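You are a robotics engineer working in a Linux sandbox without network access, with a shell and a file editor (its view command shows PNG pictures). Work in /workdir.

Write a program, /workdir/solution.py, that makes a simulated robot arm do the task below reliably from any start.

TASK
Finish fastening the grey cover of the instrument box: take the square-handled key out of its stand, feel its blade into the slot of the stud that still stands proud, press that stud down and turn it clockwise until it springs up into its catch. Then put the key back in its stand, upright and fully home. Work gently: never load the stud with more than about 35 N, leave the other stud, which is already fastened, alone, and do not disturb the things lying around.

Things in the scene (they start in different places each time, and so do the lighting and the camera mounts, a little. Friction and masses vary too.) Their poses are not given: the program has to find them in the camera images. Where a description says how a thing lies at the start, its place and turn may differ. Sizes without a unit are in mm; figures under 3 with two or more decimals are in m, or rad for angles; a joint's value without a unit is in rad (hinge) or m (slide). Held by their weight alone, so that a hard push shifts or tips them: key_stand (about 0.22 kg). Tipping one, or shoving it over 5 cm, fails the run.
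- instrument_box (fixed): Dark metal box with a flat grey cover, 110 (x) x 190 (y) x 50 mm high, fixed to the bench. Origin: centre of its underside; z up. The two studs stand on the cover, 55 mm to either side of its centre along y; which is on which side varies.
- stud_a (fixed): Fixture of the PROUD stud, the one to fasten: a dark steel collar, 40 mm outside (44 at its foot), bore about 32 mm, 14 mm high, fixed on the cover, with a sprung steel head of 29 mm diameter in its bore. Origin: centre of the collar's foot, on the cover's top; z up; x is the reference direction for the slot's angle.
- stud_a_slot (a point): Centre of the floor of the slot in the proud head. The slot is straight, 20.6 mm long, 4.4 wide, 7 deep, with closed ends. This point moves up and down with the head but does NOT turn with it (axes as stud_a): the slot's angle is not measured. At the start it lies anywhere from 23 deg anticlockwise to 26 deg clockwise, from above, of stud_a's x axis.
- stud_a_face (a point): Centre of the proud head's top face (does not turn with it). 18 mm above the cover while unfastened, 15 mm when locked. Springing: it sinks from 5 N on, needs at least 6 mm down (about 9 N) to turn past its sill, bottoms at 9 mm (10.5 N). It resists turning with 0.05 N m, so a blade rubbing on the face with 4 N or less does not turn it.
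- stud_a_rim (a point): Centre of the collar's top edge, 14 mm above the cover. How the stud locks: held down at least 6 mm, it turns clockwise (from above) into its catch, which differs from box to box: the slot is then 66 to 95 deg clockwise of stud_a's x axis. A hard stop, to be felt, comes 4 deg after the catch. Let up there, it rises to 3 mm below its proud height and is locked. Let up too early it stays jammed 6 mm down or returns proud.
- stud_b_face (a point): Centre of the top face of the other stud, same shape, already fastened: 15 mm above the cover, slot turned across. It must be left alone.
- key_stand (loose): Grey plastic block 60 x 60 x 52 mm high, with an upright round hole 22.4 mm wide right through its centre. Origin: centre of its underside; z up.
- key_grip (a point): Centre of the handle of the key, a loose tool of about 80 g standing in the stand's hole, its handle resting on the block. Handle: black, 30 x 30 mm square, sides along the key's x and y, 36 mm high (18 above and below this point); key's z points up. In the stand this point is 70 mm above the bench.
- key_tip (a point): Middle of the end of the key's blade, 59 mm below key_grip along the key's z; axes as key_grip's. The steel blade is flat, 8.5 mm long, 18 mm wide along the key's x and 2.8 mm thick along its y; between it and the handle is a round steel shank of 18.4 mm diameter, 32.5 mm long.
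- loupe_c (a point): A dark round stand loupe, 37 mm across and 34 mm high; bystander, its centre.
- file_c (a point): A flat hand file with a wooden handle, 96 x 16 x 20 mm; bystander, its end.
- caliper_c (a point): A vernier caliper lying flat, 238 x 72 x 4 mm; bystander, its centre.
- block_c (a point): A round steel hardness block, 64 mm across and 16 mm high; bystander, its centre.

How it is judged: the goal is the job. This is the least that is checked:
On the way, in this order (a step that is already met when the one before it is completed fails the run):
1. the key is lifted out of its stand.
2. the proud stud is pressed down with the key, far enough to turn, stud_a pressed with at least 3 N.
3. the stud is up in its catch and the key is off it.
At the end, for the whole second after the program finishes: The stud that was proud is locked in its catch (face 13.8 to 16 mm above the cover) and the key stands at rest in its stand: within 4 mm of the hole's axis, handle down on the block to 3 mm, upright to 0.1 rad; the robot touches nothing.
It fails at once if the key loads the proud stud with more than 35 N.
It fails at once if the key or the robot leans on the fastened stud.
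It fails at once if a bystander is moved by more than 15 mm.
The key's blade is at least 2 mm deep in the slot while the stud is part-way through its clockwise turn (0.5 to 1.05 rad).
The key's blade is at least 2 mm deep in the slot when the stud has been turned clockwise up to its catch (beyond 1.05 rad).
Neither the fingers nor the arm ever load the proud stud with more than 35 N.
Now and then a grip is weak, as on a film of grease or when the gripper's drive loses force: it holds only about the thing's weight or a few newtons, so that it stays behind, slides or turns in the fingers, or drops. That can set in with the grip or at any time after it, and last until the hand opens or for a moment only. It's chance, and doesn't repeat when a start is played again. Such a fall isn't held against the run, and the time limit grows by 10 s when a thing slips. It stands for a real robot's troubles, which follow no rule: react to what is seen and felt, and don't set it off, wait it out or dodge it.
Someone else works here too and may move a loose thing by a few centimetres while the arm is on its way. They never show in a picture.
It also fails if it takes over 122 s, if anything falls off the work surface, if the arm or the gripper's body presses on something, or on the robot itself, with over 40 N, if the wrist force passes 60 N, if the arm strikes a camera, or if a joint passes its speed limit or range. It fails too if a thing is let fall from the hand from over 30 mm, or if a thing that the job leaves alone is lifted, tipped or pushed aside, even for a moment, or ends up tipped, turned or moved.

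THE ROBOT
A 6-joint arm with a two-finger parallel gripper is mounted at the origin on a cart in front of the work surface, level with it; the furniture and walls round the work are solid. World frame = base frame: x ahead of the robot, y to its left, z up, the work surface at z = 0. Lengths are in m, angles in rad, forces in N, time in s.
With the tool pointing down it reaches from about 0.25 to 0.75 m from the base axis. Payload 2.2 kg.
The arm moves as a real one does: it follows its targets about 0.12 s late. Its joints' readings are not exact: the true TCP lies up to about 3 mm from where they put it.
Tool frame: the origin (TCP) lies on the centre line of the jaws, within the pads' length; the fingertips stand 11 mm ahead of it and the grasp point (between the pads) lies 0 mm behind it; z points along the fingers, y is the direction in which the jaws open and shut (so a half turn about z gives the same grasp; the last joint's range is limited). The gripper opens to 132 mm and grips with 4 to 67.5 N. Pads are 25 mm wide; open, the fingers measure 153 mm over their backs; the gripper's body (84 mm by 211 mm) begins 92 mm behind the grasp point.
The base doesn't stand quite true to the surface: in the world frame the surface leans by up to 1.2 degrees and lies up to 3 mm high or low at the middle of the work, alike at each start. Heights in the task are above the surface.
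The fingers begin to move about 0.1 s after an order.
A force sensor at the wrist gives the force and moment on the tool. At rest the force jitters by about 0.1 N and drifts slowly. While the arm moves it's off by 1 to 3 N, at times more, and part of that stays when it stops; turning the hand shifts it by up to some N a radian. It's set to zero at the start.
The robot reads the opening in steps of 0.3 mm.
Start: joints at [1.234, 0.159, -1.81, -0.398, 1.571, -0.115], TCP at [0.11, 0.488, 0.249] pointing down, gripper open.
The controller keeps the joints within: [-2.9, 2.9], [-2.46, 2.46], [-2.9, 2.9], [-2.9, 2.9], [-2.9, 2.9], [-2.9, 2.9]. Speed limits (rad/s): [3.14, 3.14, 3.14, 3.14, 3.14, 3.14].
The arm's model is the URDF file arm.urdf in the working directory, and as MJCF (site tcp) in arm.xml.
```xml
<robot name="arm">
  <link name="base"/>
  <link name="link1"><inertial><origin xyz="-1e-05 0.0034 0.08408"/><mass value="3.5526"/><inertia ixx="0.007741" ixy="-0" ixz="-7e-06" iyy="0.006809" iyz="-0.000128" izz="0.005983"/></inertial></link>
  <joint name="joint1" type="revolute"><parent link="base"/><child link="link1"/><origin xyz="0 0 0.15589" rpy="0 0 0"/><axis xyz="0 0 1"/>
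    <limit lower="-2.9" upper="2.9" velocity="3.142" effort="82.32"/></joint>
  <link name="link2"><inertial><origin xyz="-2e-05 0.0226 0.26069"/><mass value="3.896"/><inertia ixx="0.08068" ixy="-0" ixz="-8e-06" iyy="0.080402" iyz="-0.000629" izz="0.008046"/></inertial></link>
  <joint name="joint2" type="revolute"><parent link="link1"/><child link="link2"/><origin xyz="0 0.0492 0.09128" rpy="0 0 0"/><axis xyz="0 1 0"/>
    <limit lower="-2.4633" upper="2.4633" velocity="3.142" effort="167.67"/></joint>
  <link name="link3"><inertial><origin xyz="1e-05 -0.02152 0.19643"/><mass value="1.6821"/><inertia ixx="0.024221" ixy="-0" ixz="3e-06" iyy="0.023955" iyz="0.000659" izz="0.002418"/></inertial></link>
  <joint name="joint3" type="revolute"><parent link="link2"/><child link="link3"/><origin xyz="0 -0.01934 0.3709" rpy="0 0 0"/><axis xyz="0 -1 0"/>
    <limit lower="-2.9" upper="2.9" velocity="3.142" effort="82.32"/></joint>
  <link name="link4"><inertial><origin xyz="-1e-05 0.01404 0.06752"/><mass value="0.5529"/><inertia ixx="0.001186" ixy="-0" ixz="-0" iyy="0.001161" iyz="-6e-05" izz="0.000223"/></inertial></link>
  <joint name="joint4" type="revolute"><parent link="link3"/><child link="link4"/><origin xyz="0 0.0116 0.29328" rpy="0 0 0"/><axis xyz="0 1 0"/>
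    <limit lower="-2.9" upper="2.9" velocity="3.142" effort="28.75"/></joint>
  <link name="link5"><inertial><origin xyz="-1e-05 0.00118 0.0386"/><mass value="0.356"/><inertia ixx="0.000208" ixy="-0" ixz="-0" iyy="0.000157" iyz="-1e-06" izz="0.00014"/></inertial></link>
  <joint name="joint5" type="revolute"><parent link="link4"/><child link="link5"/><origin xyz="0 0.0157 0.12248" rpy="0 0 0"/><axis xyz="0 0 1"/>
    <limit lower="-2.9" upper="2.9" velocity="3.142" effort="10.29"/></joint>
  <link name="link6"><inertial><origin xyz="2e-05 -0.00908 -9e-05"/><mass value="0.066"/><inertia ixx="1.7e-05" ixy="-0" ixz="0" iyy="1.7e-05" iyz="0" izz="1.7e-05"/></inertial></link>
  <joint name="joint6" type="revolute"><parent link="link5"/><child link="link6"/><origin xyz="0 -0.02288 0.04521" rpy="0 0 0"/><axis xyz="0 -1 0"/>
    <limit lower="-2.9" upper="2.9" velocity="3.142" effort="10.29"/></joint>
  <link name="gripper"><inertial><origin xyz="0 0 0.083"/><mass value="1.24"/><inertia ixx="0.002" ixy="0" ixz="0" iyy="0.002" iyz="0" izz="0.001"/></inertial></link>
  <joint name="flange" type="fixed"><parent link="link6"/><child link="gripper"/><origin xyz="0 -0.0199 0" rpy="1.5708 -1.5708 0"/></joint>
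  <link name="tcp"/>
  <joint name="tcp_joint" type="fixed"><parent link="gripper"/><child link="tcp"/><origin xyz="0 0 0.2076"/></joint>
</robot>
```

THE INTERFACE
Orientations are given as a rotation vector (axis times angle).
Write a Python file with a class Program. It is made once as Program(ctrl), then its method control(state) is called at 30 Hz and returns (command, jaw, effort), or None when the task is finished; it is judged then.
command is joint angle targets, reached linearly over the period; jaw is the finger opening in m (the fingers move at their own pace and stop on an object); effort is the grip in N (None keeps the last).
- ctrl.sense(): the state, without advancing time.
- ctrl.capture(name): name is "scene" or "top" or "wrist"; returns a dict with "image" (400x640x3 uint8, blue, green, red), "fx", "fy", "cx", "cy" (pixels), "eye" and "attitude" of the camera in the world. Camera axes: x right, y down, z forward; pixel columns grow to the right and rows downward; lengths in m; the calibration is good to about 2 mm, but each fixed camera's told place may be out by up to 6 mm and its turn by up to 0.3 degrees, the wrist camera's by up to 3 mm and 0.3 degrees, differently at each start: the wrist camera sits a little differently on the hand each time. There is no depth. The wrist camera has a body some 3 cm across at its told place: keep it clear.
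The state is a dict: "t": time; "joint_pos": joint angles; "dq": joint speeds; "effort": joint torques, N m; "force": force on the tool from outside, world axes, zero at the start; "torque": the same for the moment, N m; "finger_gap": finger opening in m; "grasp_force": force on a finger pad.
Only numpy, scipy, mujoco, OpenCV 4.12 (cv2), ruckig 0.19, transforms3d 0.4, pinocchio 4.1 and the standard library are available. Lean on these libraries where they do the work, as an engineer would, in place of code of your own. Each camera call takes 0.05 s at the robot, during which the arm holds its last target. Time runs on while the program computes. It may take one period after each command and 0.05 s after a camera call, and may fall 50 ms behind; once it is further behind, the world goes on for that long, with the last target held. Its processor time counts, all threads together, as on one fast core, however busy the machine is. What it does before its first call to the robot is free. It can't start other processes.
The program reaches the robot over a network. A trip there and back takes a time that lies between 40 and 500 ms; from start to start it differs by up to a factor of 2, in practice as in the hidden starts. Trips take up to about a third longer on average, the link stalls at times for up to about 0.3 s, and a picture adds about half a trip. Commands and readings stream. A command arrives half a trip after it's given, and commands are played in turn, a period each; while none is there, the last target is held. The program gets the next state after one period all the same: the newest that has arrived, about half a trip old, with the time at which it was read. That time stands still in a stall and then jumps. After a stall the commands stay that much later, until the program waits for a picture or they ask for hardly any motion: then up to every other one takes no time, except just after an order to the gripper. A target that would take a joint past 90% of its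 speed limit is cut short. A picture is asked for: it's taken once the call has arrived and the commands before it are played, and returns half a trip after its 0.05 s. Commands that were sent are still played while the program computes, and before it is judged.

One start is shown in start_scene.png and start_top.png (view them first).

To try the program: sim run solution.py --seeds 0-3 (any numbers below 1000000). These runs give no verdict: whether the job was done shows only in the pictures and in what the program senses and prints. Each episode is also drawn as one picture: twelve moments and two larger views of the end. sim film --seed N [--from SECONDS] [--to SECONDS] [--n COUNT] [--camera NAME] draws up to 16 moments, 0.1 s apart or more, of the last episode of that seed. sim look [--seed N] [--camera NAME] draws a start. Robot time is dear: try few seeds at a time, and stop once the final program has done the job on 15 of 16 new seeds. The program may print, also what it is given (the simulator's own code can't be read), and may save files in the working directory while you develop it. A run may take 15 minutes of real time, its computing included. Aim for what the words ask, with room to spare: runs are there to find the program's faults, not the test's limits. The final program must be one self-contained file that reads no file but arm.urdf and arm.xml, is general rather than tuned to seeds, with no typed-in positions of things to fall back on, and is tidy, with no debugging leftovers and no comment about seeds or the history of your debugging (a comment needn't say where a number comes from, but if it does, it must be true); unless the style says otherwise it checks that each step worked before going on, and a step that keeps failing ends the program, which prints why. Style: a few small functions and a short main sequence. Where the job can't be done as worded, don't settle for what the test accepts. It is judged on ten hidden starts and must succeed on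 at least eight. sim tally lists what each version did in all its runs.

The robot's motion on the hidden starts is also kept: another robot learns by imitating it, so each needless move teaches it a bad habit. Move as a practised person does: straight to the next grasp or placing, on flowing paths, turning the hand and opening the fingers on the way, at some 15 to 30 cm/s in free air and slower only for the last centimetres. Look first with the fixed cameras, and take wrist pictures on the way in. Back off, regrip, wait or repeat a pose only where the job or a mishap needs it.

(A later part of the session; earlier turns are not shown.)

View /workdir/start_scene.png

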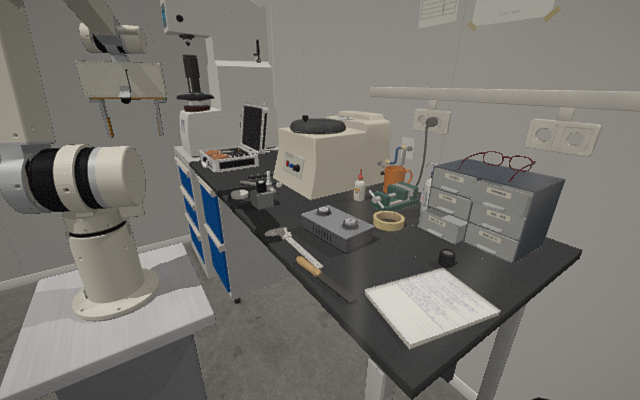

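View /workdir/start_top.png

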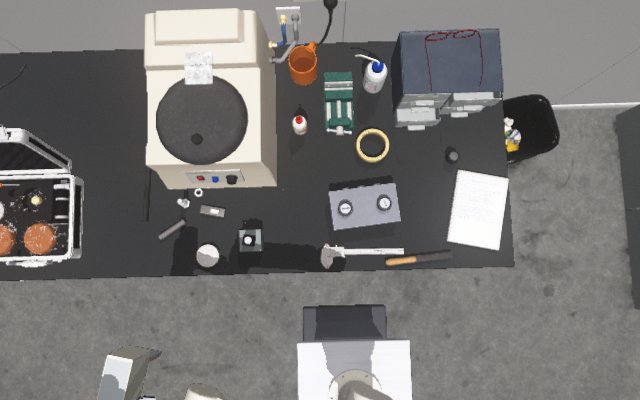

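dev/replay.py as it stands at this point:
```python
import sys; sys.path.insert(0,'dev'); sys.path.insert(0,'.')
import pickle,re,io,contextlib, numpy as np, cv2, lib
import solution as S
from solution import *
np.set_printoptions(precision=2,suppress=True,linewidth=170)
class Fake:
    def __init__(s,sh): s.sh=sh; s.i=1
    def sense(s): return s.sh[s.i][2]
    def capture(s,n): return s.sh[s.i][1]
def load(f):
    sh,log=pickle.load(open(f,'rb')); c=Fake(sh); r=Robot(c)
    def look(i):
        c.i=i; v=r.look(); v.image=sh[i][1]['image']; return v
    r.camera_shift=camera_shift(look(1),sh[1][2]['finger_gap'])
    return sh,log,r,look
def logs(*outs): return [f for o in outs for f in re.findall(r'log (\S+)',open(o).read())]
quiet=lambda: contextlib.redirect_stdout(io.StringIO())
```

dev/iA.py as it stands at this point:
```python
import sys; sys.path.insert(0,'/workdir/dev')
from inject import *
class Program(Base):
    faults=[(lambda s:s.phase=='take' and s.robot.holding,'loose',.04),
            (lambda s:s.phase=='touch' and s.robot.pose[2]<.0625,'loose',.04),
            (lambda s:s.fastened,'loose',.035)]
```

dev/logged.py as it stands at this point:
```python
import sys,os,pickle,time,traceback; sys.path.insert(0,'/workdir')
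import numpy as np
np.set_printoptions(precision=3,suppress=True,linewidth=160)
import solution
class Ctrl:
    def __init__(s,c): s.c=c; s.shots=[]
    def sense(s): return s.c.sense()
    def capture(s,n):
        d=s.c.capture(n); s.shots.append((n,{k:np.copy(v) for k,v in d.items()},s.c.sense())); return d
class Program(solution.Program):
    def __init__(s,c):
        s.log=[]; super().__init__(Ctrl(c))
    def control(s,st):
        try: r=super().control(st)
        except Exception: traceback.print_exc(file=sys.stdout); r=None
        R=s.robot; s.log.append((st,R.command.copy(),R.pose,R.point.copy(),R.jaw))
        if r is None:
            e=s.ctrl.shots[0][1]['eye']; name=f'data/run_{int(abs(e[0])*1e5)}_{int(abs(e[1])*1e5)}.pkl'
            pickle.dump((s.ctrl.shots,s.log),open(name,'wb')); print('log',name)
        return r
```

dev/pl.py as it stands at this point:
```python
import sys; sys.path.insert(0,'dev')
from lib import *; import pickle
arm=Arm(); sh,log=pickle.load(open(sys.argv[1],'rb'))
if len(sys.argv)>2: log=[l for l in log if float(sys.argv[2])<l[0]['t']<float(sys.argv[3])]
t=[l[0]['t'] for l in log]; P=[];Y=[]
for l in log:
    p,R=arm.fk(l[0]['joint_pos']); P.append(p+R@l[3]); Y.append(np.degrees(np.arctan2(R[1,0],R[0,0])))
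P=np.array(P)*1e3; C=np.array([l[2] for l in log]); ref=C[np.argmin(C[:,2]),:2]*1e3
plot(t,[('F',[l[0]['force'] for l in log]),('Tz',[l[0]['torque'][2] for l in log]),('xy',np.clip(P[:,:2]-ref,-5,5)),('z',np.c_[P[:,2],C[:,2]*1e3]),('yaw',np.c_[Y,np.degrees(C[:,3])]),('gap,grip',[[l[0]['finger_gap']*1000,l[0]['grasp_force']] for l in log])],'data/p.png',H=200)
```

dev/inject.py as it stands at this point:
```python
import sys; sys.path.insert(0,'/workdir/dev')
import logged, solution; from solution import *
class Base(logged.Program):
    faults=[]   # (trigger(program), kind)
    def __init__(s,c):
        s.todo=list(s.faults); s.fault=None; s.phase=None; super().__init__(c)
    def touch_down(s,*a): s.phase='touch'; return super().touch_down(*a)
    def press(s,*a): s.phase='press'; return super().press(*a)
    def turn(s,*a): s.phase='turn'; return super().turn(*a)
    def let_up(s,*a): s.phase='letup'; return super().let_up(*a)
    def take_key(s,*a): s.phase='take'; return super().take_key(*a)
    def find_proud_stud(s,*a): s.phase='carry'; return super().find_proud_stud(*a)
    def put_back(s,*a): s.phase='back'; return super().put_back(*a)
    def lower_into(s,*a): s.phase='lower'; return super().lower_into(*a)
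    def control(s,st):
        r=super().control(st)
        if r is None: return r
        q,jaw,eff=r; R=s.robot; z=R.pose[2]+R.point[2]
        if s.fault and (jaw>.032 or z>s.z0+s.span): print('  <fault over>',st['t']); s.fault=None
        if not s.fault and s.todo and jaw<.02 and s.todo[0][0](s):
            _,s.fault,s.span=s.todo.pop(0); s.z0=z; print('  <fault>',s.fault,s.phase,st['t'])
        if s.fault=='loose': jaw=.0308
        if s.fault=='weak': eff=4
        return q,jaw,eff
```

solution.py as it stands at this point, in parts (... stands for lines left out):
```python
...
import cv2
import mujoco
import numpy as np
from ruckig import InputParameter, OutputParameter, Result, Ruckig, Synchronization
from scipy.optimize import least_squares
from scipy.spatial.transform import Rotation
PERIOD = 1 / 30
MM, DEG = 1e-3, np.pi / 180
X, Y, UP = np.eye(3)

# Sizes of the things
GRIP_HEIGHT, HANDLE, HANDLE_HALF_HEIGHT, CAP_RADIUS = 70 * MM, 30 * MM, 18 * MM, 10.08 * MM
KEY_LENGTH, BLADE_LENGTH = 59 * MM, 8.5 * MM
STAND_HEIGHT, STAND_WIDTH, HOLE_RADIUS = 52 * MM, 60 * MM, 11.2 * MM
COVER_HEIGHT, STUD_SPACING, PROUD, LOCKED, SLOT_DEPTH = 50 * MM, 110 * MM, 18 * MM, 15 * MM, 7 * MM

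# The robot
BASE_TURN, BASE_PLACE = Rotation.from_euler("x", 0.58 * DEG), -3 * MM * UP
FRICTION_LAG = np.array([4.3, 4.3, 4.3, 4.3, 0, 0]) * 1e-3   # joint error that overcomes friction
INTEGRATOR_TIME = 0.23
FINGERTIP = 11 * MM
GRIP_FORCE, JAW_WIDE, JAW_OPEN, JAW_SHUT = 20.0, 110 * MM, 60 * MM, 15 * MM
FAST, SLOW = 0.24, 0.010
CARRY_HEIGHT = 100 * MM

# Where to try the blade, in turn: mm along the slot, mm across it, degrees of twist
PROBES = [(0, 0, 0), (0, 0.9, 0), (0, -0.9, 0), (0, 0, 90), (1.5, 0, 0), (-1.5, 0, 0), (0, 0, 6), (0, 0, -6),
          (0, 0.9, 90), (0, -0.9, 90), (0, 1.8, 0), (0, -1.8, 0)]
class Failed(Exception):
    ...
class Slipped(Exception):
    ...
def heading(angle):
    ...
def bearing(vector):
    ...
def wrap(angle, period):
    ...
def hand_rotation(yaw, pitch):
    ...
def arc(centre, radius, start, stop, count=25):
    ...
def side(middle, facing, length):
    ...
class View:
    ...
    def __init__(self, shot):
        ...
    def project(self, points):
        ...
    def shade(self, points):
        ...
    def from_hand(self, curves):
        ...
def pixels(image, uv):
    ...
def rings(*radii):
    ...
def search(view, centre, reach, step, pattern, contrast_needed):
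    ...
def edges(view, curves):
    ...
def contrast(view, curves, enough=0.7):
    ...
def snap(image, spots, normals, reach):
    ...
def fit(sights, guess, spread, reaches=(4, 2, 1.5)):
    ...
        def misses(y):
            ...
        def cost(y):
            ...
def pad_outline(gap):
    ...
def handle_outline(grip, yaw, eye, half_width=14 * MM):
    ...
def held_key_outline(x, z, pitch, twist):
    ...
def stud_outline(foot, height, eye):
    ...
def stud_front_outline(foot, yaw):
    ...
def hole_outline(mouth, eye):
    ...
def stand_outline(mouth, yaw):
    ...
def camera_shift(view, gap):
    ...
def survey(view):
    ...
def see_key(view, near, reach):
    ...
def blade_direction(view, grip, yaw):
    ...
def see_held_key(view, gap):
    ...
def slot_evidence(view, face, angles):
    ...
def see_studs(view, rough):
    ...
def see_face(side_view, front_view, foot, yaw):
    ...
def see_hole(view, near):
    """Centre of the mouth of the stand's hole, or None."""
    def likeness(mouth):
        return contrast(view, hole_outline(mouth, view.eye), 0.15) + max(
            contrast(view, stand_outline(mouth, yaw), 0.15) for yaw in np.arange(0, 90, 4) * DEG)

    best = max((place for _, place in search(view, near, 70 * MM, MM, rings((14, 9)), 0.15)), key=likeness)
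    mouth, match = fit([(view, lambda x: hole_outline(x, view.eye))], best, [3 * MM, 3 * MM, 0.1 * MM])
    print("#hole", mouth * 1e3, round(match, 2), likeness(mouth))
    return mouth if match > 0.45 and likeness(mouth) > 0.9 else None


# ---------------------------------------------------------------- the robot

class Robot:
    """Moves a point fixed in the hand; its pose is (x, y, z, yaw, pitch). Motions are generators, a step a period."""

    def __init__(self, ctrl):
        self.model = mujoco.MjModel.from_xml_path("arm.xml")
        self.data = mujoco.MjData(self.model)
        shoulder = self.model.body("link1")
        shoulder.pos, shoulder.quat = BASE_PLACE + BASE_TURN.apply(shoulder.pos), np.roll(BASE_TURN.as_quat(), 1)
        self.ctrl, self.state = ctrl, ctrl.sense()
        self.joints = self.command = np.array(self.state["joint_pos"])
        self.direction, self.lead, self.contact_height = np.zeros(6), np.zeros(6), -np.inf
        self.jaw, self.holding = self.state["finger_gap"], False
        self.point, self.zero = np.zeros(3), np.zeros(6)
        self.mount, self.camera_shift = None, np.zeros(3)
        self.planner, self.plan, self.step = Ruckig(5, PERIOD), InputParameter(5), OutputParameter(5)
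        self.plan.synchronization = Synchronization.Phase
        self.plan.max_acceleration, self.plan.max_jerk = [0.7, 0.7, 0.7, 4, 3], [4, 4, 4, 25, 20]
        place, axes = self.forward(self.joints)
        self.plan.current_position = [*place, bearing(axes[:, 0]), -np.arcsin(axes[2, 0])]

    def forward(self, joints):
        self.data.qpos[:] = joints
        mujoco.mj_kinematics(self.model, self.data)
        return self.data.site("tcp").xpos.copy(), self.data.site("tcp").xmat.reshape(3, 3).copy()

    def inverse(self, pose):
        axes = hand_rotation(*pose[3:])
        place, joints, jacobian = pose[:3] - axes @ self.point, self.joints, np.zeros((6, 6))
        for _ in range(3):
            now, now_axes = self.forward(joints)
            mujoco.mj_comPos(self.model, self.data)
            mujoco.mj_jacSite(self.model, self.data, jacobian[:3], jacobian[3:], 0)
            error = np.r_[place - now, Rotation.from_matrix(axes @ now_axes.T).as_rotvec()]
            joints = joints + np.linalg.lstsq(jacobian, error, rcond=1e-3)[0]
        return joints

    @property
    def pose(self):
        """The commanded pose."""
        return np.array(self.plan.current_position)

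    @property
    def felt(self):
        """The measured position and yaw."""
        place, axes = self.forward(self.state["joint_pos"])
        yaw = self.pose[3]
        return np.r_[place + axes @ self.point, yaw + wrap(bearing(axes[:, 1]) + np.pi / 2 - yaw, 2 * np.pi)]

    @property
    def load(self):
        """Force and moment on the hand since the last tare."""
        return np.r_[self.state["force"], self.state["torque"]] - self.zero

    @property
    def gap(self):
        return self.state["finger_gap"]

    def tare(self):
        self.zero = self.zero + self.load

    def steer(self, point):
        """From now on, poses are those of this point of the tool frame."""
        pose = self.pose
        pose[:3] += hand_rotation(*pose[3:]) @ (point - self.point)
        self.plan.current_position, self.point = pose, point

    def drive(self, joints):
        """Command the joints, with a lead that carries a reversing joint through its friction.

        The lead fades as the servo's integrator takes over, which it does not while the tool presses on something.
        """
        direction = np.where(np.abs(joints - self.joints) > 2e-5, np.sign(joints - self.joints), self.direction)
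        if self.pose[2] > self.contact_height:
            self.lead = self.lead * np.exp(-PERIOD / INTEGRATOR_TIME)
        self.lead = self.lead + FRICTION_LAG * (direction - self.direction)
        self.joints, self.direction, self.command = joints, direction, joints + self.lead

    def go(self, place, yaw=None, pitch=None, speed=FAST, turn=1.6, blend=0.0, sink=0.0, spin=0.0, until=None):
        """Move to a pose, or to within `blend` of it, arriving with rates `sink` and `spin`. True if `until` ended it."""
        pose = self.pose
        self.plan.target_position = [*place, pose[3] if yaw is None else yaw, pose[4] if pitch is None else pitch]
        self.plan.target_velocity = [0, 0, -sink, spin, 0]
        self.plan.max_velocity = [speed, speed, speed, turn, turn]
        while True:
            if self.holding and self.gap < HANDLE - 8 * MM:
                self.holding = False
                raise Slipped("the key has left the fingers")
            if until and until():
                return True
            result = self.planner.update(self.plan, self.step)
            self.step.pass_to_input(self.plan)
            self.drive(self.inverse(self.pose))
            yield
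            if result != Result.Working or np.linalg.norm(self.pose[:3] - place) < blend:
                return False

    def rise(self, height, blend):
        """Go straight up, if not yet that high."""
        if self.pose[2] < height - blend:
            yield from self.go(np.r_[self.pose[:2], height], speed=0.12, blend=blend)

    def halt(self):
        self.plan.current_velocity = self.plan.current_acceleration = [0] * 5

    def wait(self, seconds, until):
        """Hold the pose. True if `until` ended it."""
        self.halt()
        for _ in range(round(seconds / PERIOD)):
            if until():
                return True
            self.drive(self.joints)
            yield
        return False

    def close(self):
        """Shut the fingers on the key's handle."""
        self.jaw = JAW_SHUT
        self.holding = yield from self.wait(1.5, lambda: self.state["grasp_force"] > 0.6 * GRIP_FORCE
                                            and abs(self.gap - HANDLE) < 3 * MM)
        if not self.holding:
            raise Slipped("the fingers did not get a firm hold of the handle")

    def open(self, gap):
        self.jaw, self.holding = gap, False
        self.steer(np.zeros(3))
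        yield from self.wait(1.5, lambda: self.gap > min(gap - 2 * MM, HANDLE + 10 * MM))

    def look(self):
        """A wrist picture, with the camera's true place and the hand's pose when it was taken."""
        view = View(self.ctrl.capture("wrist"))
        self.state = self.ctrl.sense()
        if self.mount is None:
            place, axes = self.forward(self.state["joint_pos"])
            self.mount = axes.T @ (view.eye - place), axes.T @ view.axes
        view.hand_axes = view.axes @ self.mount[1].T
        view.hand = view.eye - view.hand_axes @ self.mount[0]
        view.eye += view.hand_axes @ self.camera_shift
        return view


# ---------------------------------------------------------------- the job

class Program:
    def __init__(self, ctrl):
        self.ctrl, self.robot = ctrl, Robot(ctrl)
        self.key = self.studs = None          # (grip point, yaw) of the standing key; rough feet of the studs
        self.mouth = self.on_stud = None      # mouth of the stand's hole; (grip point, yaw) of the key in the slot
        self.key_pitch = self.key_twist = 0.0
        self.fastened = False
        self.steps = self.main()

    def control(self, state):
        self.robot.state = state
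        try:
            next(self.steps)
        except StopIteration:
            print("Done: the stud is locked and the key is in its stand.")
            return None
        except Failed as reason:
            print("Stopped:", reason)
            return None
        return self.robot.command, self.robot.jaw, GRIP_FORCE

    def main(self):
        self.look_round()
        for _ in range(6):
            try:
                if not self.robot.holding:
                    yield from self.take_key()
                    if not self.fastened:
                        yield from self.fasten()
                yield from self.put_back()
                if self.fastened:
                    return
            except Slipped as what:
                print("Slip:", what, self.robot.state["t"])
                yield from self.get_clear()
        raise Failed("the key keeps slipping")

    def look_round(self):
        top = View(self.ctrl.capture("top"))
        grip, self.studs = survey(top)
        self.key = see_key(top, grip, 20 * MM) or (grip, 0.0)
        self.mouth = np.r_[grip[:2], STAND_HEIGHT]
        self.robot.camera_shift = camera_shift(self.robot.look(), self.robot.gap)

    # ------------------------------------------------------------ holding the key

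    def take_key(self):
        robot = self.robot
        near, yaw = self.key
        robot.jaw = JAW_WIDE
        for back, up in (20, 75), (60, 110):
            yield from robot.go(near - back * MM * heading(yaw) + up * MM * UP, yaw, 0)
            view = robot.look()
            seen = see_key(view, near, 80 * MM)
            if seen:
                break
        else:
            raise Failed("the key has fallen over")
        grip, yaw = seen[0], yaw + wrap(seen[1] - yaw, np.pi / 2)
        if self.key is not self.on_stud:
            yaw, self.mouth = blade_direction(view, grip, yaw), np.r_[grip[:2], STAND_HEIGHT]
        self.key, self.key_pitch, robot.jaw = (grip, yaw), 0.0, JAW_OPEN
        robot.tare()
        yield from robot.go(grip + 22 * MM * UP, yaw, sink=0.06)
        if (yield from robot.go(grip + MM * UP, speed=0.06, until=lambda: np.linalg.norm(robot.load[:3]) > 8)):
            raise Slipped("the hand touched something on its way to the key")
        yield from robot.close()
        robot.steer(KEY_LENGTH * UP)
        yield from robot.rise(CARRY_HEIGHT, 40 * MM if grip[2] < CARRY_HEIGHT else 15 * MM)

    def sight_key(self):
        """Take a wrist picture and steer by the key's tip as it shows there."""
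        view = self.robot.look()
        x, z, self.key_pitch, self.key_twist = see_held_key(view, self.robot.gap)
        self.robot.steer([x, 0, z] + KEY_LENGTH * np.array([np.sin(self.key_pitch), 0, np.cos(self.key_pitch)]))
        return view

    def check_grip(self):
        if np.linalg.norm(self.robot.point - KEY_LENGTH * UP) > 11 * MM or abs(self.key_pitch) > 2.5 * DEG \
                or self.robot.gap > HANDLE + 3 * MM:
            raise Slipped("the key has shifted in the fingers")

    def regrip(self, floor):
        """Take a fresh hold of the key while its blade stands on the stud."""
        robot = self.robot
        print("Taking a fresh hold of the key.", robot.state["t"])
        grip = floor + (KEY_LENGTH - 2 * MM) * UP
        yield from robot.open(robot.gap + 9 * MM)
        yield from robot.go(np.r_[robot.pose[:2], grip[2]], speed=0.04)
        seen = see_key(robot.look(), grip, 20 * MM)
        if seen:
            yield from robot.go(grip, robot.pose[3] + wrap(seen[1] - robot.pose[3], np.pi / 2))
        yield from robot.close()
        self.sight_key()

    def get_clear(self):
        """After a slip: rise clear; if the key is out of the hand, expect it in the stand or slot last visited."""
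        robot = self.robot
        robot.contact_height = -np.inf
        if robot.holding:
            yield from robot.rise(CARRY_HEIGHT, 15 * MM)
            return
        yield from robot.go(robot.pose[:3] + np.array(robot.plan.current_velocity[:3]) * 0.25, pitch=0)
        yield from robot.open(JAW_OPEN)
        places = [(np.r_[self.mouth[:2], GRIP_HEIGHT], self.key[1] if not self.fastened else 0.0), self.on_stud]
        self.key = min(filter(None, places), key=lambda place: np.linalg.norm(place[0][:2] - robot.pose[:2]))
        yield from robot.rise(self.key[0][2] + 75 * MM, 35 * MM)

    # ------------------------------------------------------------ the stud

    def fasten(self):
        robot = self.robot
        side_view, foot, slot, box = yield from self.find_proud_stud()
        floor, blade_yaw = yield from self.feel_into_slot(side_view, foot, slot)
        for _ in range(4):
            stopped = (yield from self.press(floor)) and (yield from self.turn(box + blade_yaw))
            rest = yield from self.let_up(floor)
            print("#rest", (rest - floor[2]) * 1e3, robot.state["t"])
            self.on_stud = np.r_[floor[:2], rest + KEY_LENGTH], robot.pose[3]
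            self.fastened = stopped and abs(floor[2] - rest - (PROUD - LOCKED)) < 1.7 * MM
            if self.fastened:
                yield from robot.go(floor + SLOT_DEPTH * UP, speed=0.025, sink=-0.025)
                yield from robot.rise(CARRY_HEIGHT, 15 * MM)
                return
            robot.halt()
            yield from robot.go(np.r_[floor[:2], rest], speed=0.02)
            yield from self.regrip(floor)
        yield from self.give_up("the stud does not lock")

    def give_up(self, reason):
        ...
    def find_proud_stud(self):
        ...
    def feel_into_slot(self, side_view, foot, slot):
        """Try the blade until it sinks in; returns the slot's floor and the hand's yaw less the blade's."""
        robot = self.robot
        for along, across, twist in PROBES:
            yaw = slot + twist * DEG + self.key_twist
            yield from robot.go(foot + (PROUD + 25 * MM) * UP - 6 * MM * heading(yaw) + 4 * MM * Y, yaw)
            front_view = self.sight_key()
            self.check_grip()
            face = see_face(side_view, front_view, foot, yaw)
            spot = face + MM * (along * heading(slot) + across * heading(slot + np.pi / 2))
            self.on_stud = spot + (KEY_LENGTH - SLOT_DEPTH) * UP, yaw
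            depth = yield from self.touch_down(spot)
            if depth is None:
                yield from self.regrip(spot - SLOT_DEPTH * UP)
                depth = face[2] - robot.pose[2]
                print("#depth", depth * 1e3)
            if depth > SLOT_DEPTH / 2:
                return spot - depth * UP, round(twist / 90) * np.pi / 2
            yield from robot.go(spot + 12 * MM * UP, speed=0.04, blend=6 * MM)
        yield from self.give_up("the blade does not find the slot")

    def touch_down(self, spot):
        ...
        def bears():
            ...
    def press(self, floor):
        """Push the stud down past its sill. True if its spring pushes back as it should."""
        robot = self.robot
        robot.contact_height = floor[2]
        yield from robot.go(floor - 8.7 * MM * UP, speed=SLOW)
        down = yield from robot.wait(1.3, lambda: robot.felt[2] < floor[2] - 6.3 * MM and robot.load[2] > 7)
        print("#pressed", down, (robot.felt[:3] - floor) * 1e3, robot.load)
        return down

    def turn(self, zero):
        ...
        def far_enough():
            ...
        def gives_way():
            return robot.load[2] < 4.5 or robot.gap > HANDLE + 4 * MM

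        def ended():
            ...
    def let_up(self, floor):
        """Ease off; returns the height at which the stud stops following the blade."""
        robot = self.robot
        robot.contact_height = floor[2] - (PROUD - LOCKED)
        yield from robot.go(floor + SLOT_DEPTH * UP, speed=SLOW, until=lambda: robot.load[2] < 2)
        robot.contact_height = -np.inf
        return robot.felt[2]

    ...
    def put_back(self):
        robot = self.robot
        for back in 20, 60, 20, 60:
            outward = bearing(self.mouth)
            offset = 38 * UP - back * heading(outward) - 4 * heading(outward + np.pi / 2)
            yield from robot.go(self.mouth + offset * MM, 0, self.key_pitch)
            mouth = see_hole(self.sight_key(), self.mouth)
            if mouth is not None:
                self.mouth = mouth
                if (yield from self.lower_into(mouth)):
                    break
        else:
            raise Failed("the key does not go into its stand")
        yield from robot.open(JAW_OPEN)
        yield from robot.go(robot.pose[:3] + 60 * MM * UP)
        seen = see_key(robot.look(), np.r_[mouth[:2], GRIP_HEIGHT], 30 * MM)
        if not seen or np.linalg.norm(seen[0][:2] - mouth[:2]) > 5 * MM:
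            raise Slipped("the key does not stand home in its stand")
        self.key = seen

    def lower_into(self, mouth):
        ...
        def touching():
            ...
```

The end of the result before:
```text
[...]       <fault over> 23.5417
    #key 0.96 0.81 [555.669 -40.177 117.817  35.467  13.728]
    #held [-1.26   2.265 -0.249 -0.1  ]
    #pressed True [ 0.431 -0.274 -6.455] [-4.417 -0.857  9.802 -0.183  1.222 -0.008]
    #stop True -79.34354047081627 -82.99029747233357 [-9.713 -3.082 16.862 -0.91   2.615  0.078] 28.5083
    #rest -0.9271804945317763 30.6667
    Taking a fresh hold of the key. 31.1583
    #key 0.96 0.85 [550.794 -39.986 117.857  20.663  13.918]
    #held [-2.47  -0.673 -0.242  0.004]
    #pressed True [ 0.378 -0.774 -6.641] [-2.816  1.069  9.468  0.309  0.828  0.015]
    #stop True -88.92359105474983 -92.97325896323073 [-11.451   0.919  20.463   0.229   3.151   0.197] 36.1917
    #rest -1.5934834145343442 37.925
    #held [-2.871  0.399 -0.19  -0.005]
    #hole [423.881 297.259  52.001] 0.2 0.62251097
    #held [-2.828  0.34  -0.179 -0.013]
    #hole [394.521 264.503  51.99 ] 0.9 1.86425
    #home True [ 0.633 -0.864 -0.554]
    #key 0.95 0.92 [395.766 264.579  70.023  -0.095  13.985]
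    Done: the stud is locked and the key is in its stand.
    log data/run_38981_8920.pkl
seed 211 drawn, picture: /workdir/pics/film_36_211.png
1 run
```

```bash
cd /workdir; sim film --seed 210 --from 25.8 --to 28.4 --n 12 --camera wrist
```

```text
picture: /workdir/pics/part_0_210.png
```

View /workdir/pics/part_0_210.png

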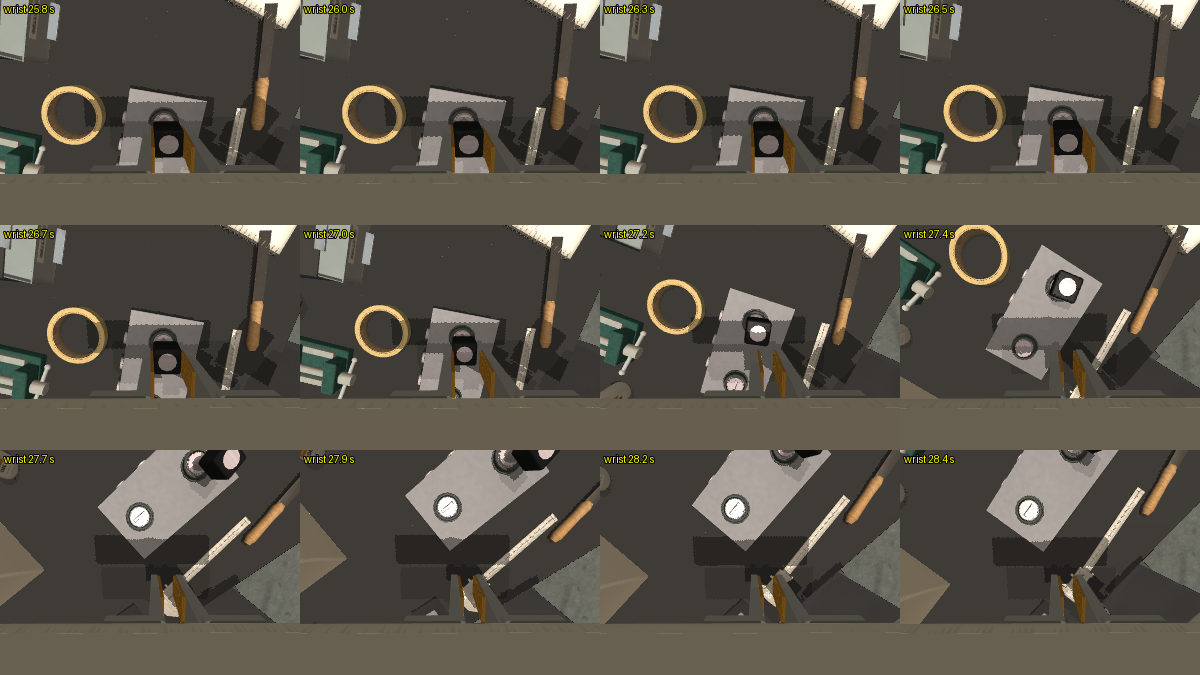

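```bash
cd /workdir; cat > dev/v7.py <<'E'
from replay import *
for f in logs(*sys.argv[1:]):
    sh,log=pickle.load(open(f,'rb')); T=[s[2]['t'] for s in sh]; a,b=sh[4][2],sh[5][2]
    t=np.array([l[0]['t'] for l in log]); F=np.array([l[0]['force'] for l in log]); on=np.where((F[:,2]-a['force'][2]>2.5)&(t>T[4]+1)&(t<T[5]-1.8))[0]; e=t[on[-1]]
    print(f,'before release',(np.median(F[on[-4:],2])-a['force'][2]).round(1),'after',(np.median(F[(t>e+.1)&(t<e+.5)],0)-a['force']),'at stand',b['force']-a['force'],'lag',np.round([T[1]-T[0]],2), 'peak Tz',(max(l[0]['torque'][2] for l in log if T[4]<l[0]['t']<e)-a['torque'][2]).round(2))
E
python3 dev/v7.py data/out[23].txt
python3 - <<'E'
s=open('/workdir/solution.py').read()
def rep(a,b):
    global s
    assert s.count(a)==1,(a,s.count(a)); s=s.replace(a,b)
rep("INTEGRATOR_TIME = 0.23\n","STIFFNESS = np.array([1100, 2200, 1000, 300, np.inf, np.inf])   # N m / rad\nINTEGRATOR_TIME = 0.23\n")
rep("SLOT_DEPTH = 50 * MM, 110 * MM, 18 * MM, 15 * MM, 7 * MM\n","SLOT_DEPTH = 50 * MM, 110 * MM, 18 * MM, 15 * MM, 7 * MM\nPRESS_DEPTH, SPRING_FORCE = 7.8 * MM, 9.0\n")
rep("        self.direction, self.lead, self.contact_height = np.zeros(6), np.zeros(6), -np.inf\n","        self.jacobian, self.direction, self.lead = np.zeros((6, 6)), np.zeros(6), np.zeros(6)\n        self.contact_height, self.push = -np.inf, 0.0\n")
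rep("self.joints, np.zeros((6, 6))\n","self.joints, self.jacobian\n")
a=s.index("    def drive("); b=s.index("    def go(")
s=s[:a]+'''    def drive(self, joints):
        """Command the joints, with a lead that carries a reversing joint through its friction.

        In free air the servos' integrators take the lead over. Below `contact_height`, on the stud's spring,
        they do not: there the lead stays, and the arm's give under the spring is made up for as well.
        """
        pressing = self.pose[2] < self.contact_height
        direction = np.where(np.abs(joints - self.joints) > 1e-4, np.sign(joints - self.joints), self.direction)
        self.lead *= 1 if pressing else np.exp(-PERIOD / INTEGRATOR_TIME)
        self.lead += FRICTION_LAG * (direction - self.direction)
        self.push += (SPRING_FORCE * pressing - self.push) * PERIOD / INTEGRATOR_TIME
        self.joints, self.direction = joints, direction
        self.command = joints + self.lead - self.push * self.jacobian[2] / STIFFNESS

'''+s[b:]
rep("floor - 8.7 * MM * UP","floor - PRESS_DEPTH * UP")
rep('''        self.jaw = JAW_SHUT
        self.holding = yield from self.wait(1.5, lambda: self.state["grasp_force"] > 0.6 * GRIP_FORCE
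                                            and abs(self.gap - HANDLE) < 3 * MM)
        if not self.holding:
            raise Slipped("the fingers did not get a firm hold of the handle")
''','''        for _ in range(2):
            self.jaw = JAW_SHUT
            self.holding = yield from self.wait(1.4, lambda: self.state["grasp_force"] > 0.6 * GRIP_FORCE
                                                and abs(self.gap - HANDLE) < 3 * MM)
            if self.holding:
                return
            yield from self.open(HANDLE + 14 * MM)
        raise Slipped("the fingers do not get a firm hold of the handle")
''')
rep('"""Shut the fingers on the key\'s handle."""','"""Shut the fingers on the key\'s handle, afresh if they have no firm hold."""')
rep('''                    yield from self.take_key()
                    if not''','''                    yield from self.find_key()
                    if self.fastened and not self.left_on_stud:
                        return
                    yield from self.take_key()
                    if not''')
rep("        self.fastened = False\n","        self.fastened = self.left_on_stud = False\n")
a=s.index("    def take_key("); b=s.index("    def sight_key(")
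s=s[:a]+'''    def find_key(self):
        """Bring the hand over the standing key and look at it from close by."""
        robot = self.robot
        near, yaw = self.key
        robot.jaw = JAW_WIDE
        for back, up in (20, 75), (60, 110):
            yield from robot.go(near - back * MM * heading(yaw) + up * MM * UP, yaw, 0)
            view = robot.look()
            seen = see_key(view, near, 80 * MM)
            if seen:
                break
        else:
            raise Failed("the key stands neither in its stand nor in the stud; it has fallen")
        grip, yaw = seen[0], yaw + wrap(seen[1] - yaw, np.pi / 2)
        if not self.left_on_stud:
            yaw, self.mouth = blade_direction(view, grip, yaw), np.r_[grip[:2], STAND_HEIGHT]
        self.key = grip, yaw

    def take_key(self):
        robot = self.robot
        grip, yaw = self.key
        robot.jaw, self.key_pitch = JAW_OPEN, 0.0
        robot.tare()
        yield from robot.go(grip + 22 * MM * UP, yaw, sink=0.06)
        if (yield from robot.go(grip + MM * UP, speed=0.06, until=lambda: np.linalg.norm(robot.load[:3]) > 8)):
            raise Slipped("the hand touched something on its way to the key")
        yield from robot.close()
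        robot.steer(KEY_LENGTH * UP)
        yield from robot.rise(CARRY_HEIGHT, 15 * MM if self.left_on_stud else 40 * MM)

'''+s[b:]
a=s.index("    def get_clear("); b=s.index("    # ------------------------------------------------------------ the stud")
s=s[:a]+'''    def get_clear(self):
        """After a slip: rise clear. If the key is out of the hand, expect it in the slot or stand, whichever was nearer."""
        robot = self.robot
        robot.contact_height = -np.inf
        if robot.holding:
            yield from robot.rise(CARRY_HEIGHT, 15 * MM)
            return
        lost_at = robot.felt[:2]
        self.left_on_stud = bool(self.on_stud) and (np.linalg.norm(self.on_stud[0][:2] - lost_at)
                                                    < np.linalg.norm(self.mouth[:2] - lost_at))
        self.key = self.on_stud if self.left_on_stud else (np.r_[self.mouth[:2], GRIP_HEIGHT], self.key[1])
        robot.steer(np.zeros(3))
        robot.jaw = JAW_OPEN
        yield from robot.rise(self.key[0][2] + 75 * MM, 40 * MM)

'''+s[b:]
rep('''            if depth is None:
                yield from self.regrip(spot - SLOT_DEPTH * UP)
                depth = face[2] - robot.pose[2]
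                print("#depth", depth * 1e3)
            if depth >''','''            if depth is None:
                yield from self.regrip(spot - SLOT_DEPTH * UP)
                depth = (yield from self.touch_down(spot)) or 0.0
            if depth >''')
rep('''        for _ in range(4):
            stopped =''','''        for doubt in 1.6 * MM, 2.4 * MM, 2.4 * MM, 2.4 * MM:
            stopped =''')
rep("abs(floor[2] - rest - (PROUD - LOCKED)) < 1.7 * MM","abs(floor[2] - rest - 2.6 * MM) < doubt")
rep("        yield from robot.go(floor + SLOT_DEPTH * UP, speed=SLOW, until=lambda: robot.load[2] < 2)\n","        free = np.clip(robot.load[2] - 7.5, -1, 3)\n        yield from robot.go(floor + SLOT_DEPTH * UP, speed=SLOW, until=lambda: robot.load[2] < free)\n")
rep("            return robot.load[2] < 4.5 or robot.gap > HANDLE + 4 * MM","            return not 4.5 < robot.load[2] < 20 or robot.gap > HANDLE + 4 * MM")
s=s.replace("gives_way","goes_wrong")
rep("        self.key = seen\n","        self.key, self.left_on_stud = seen, False\n")
open('/workdir/solution.py','w').write(s)
E
sed -i 's/    def take_key(s,\*a)/    def find_key(s,*a): s.phase="find"; return super().find_key(*a)\n&/' dev/inject.py
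sim run dev/iA.py --seeds 210 > data/oA.txt; sim run dev/logged.py --seeds 154 > data/oB.txt; cat data/oA.txt data/oB.txt | grep -v '#loose\|#stud\|#slots' | cut -c1-150; python3 dev/pl.py $(grep -o 'data/run.*' data/oB.txt) 9 27
```

View /workdir/data/p.png

```text
data/run_37396_8199.pkl before release 3.6 after [-3.38  0.97 -0.67] at stand [-0.48  0.13 -0.23] lag [0.74] peak Tz 0.22
data/run_36954_6220.pkl before release 4.6 after [-1.84 -1.52 -0.32] at stand [ 0.07 -0.31 -0.3 ] lag [0.42] peak Tz 0.13
data/run_38248_8521.pkl before release 3.4 after [-4.52  1.56 -1.03] at stand [ 0.23 -0.2  -0.22] lag [0.62] peak Tz 0.21
data/run_38409_9159.pkl before release 4.4 after [-3.28  0.58 -0.63] at stand [-0.14  0.31  0.32] lag [0.58] peak Tz 0.18
data/run_39813_7116.pkl before release 3.2 after [-3.32  0.95 -0.93] at stand [ 0.34  0.04 -0.42] lag [0.51] peak Tz 0.18
data/run_37048_9998.pkl before release 3.2 after [-2.24 -0.8  -0.52] at stand [ 0.23 -0.23 -0.01] lag [0.5] peak Tz 0.15
data/run_40467_8812.pkl before release 4.4 after [-0.5  -1.15 -0.39] at stand [ 0.08 -0.48 -0.39] lag [0.54] peak Tz 0.13
data/run_37404_9241.pkl before release 4.7 after [-1.96  0.32 -0.29] at stand [0.36 0.27 0.61] lag [0.53] peak Tz 0.17
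data/run_37523_7189.pkl before release 4.0 after [-0.31 -0.36 -0.14] at stand [-0.3  -0.21 -0.17] lag [0.51] peak Tz 0.14
data/run_38031_7293.pkl before release 3.7 after [-1.15  0.61 -0.72] at stand [ 0.44 -0.11 -0.37] lag [0.43] peak Tz 0.14
data/run_39022_9131.pkl before release 4.0 after [-5.18  0.27 -0.77] at stand [-0.09 -0.13 -0.04] lag [0.54] peak Tz 0.14
data/run_36982_6591.pkl before release 3.9 after [-2.41  0.74 -0.12] at stand [ 0.11 -0.4   0.25] lag [0.48] peak Tz 0.18
data/run_40914_8393.pkl before release 4.3 after [-1.9   0.32 -0.06] at stand [0.2  0.46 0.45] lag [0.53] peak Tz 0.16
data/run_37787_7556.pkl before release 4.0 after [-2.42 -1.24 -0.56] at stand [ 0.18 -0.32 -0.43] lag [0.54] peak Tz 0.13
seed 210: ran (55.08 s, 0.57 s of it while the program computed)
  peaks (forces smoothed over 0.04 s; joint_speed as a share of its limit): {'wrist_N': 26.87, 'joint_speed': 0.26}
  printed:
    #key 0.96 1.0 [406.875 138.305  70.001  25.673  15.346]
    #shift [ 1.718 -0.839 -1.248] 1.0
    #key 0.97 1.0 [406.497 148.011  70.021  25.408  14.242]
    #brush 0.113242984 25.40806385971943
      <fault> loose take 4.6333
      <fault over> 5.1333
    Slip: the key has left the fingers 5.5083
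    #key 0.97 1.0 [406.007 148.43   70.021  25.539  14.2  ]
    #brush 0.1394198 25.53864701817224
    #held [-0.599  1.569 -0.206 -0.011]
    #held [-0.564  1.656 -0.115  0.004]
    #foot [ 568.149 -107.015   50.68 ] 0.92 0.94
      <fault> loose touch 13.95
    Taking a fresh hold of the key. 15.8667
      <fault over> 15.8667
    #key 0.97 0.63 [ 567.851 -107.062  118.714    9.025   14.117]
    #held [-0.001 -0.607 -0.182 -0.024]
    #contact [ 0.811 -0.59  -9.42 ] 20.3583
    #pressed True [ 0.61  -0.517 -6.315] [ 1.898 -0.945  7.76  -0.324 -0.443 -0.007]
    #stop False -76.40563634234331 -80.58505470449872 [-7.784 -2.162 20.321 -0.854  2.11   0.005] 23.9333
    #rest -1.2203415251856864 26.1
    Taking a fresh hold of the key. 26.6667
    #key 0.96 0.81 [ 567.789 -106.194  116.472   22.986   14.423]
    #held [-0.652 -0.861 -0.122  0.002]
    #pressed False [-1.402  1.141 -8.578] [ 0.856 -0.112  5.478 -0.106 -0.345 -0.037]
    #rest -6.8108390168561055 31.225
    Taking a fresh hold of the key. 31.5917
    #key 0.96 0.82 [ 567.898 -106.054  116.469   23.037   14.36 ]
    #held [-1.293 -0.097 -0.044  0.007]
    #pressed True [-0.449  1.535 -6.628] [ 0.235 -2.728  7.052 -0.861 -0.229 -0.04 ]
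    #stop False -79.64363316354465 -83.27490830704615 [-6.003 -1.049 20.283 -0.351  1.617  0.029] 35.6917
    #rest -1.2973035551907404 37.5167
    Taking a fresh hold of the key. 37.9583
    #key 0.96 0.82 [ 567.924 -105.259  116.473   20.349   14.377]
    #held [-2.303 -1.906 -0.115  0.001]
    #pressed True [-0.631  1.528 -6.45 ] [-1.973 -1.066  7.505 -0.411  0.456 -0.031]
    #stop False -84.70464627861722 -87.96286829682963 [-9.939 -0.89  20.007 -0.318  2.56   0.07 ] 42.5333
    #rest -3.623120233528447 43.9917
    Taking a fresh hold of the key. 44.3583
    #key 0.96 0.75 [ 568.259 -106.834  116.467   15.314   14.461]
    #held [ 0.451 -0.678 -0.118 -0.005]
    #held [ 0.711  5.332 -0.218 -0.01 ]
    #hole [406.374 148.06   52.   ] 1.0 1.8945045
    #home True [ 0.176  0.532 -0.514]
    #key 0.97 0.86 [407.358 149.043  70.022   0.387  14.278]
    Stopped: the stud does not lock
    log data/run_37557_8178.pkl
seed 210 drawn, picture: /workdir/pics/film_37_210.png
1 run
seed 154: ran (27.54 s, 0.24 s of it while the program computed)
  peaks (forces smoothed over 0.04 s; joint_speed as a share of its limit): {'wrist_N': 10.29, 'joint_speed': 0.39}
  printed:
    #key 0.98 1.0 [529.659 242.956  70.001  14.604  14.857]
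    #shift [ 0.436  1.898 -1.081] 1.0
    #key 0.97 0.93 [534.972 239.741  70.021  16.119  14.151]
    #brush 0.1818546 16.11944850679427
    #held [-0.232  0.647 -0.155 -0.02 ]
    #held [-0.16   0.142 -0.179  0.004]
    #foot [541.965  10.273  51.406] 0.84 0.88
    #contact [ 0.433 -0.047 -7.589] 11.6917
    #pressed True [ 0.633 -0.046 -6.515] [-0.487 -0.745  8.457 -0.157  0.209 -0.01 ]
    #stop True -84.82334321071198 -90.11415173149108 [-0.615 -1.456 10.266 -0.6    0.287  0.108] 16.3917
    #rest -2.8962584533091946 18.1333
    #held [-0.129  0.22  -0.153 -0.019]
    #hole [534.533 239.085  52.004] 0.82 1.8970379
    #home True [0.183 0.534 0.583]
    #key 0.97 0.82 [535.834 240.287  70.023   0.216  14.381]
    Done: the stud is locked and the key is in its stand.
    log data/run_38409_9159.pkl
seed 154 drawn, picture: /workdir/pics/film_38_154.png
1 run
```

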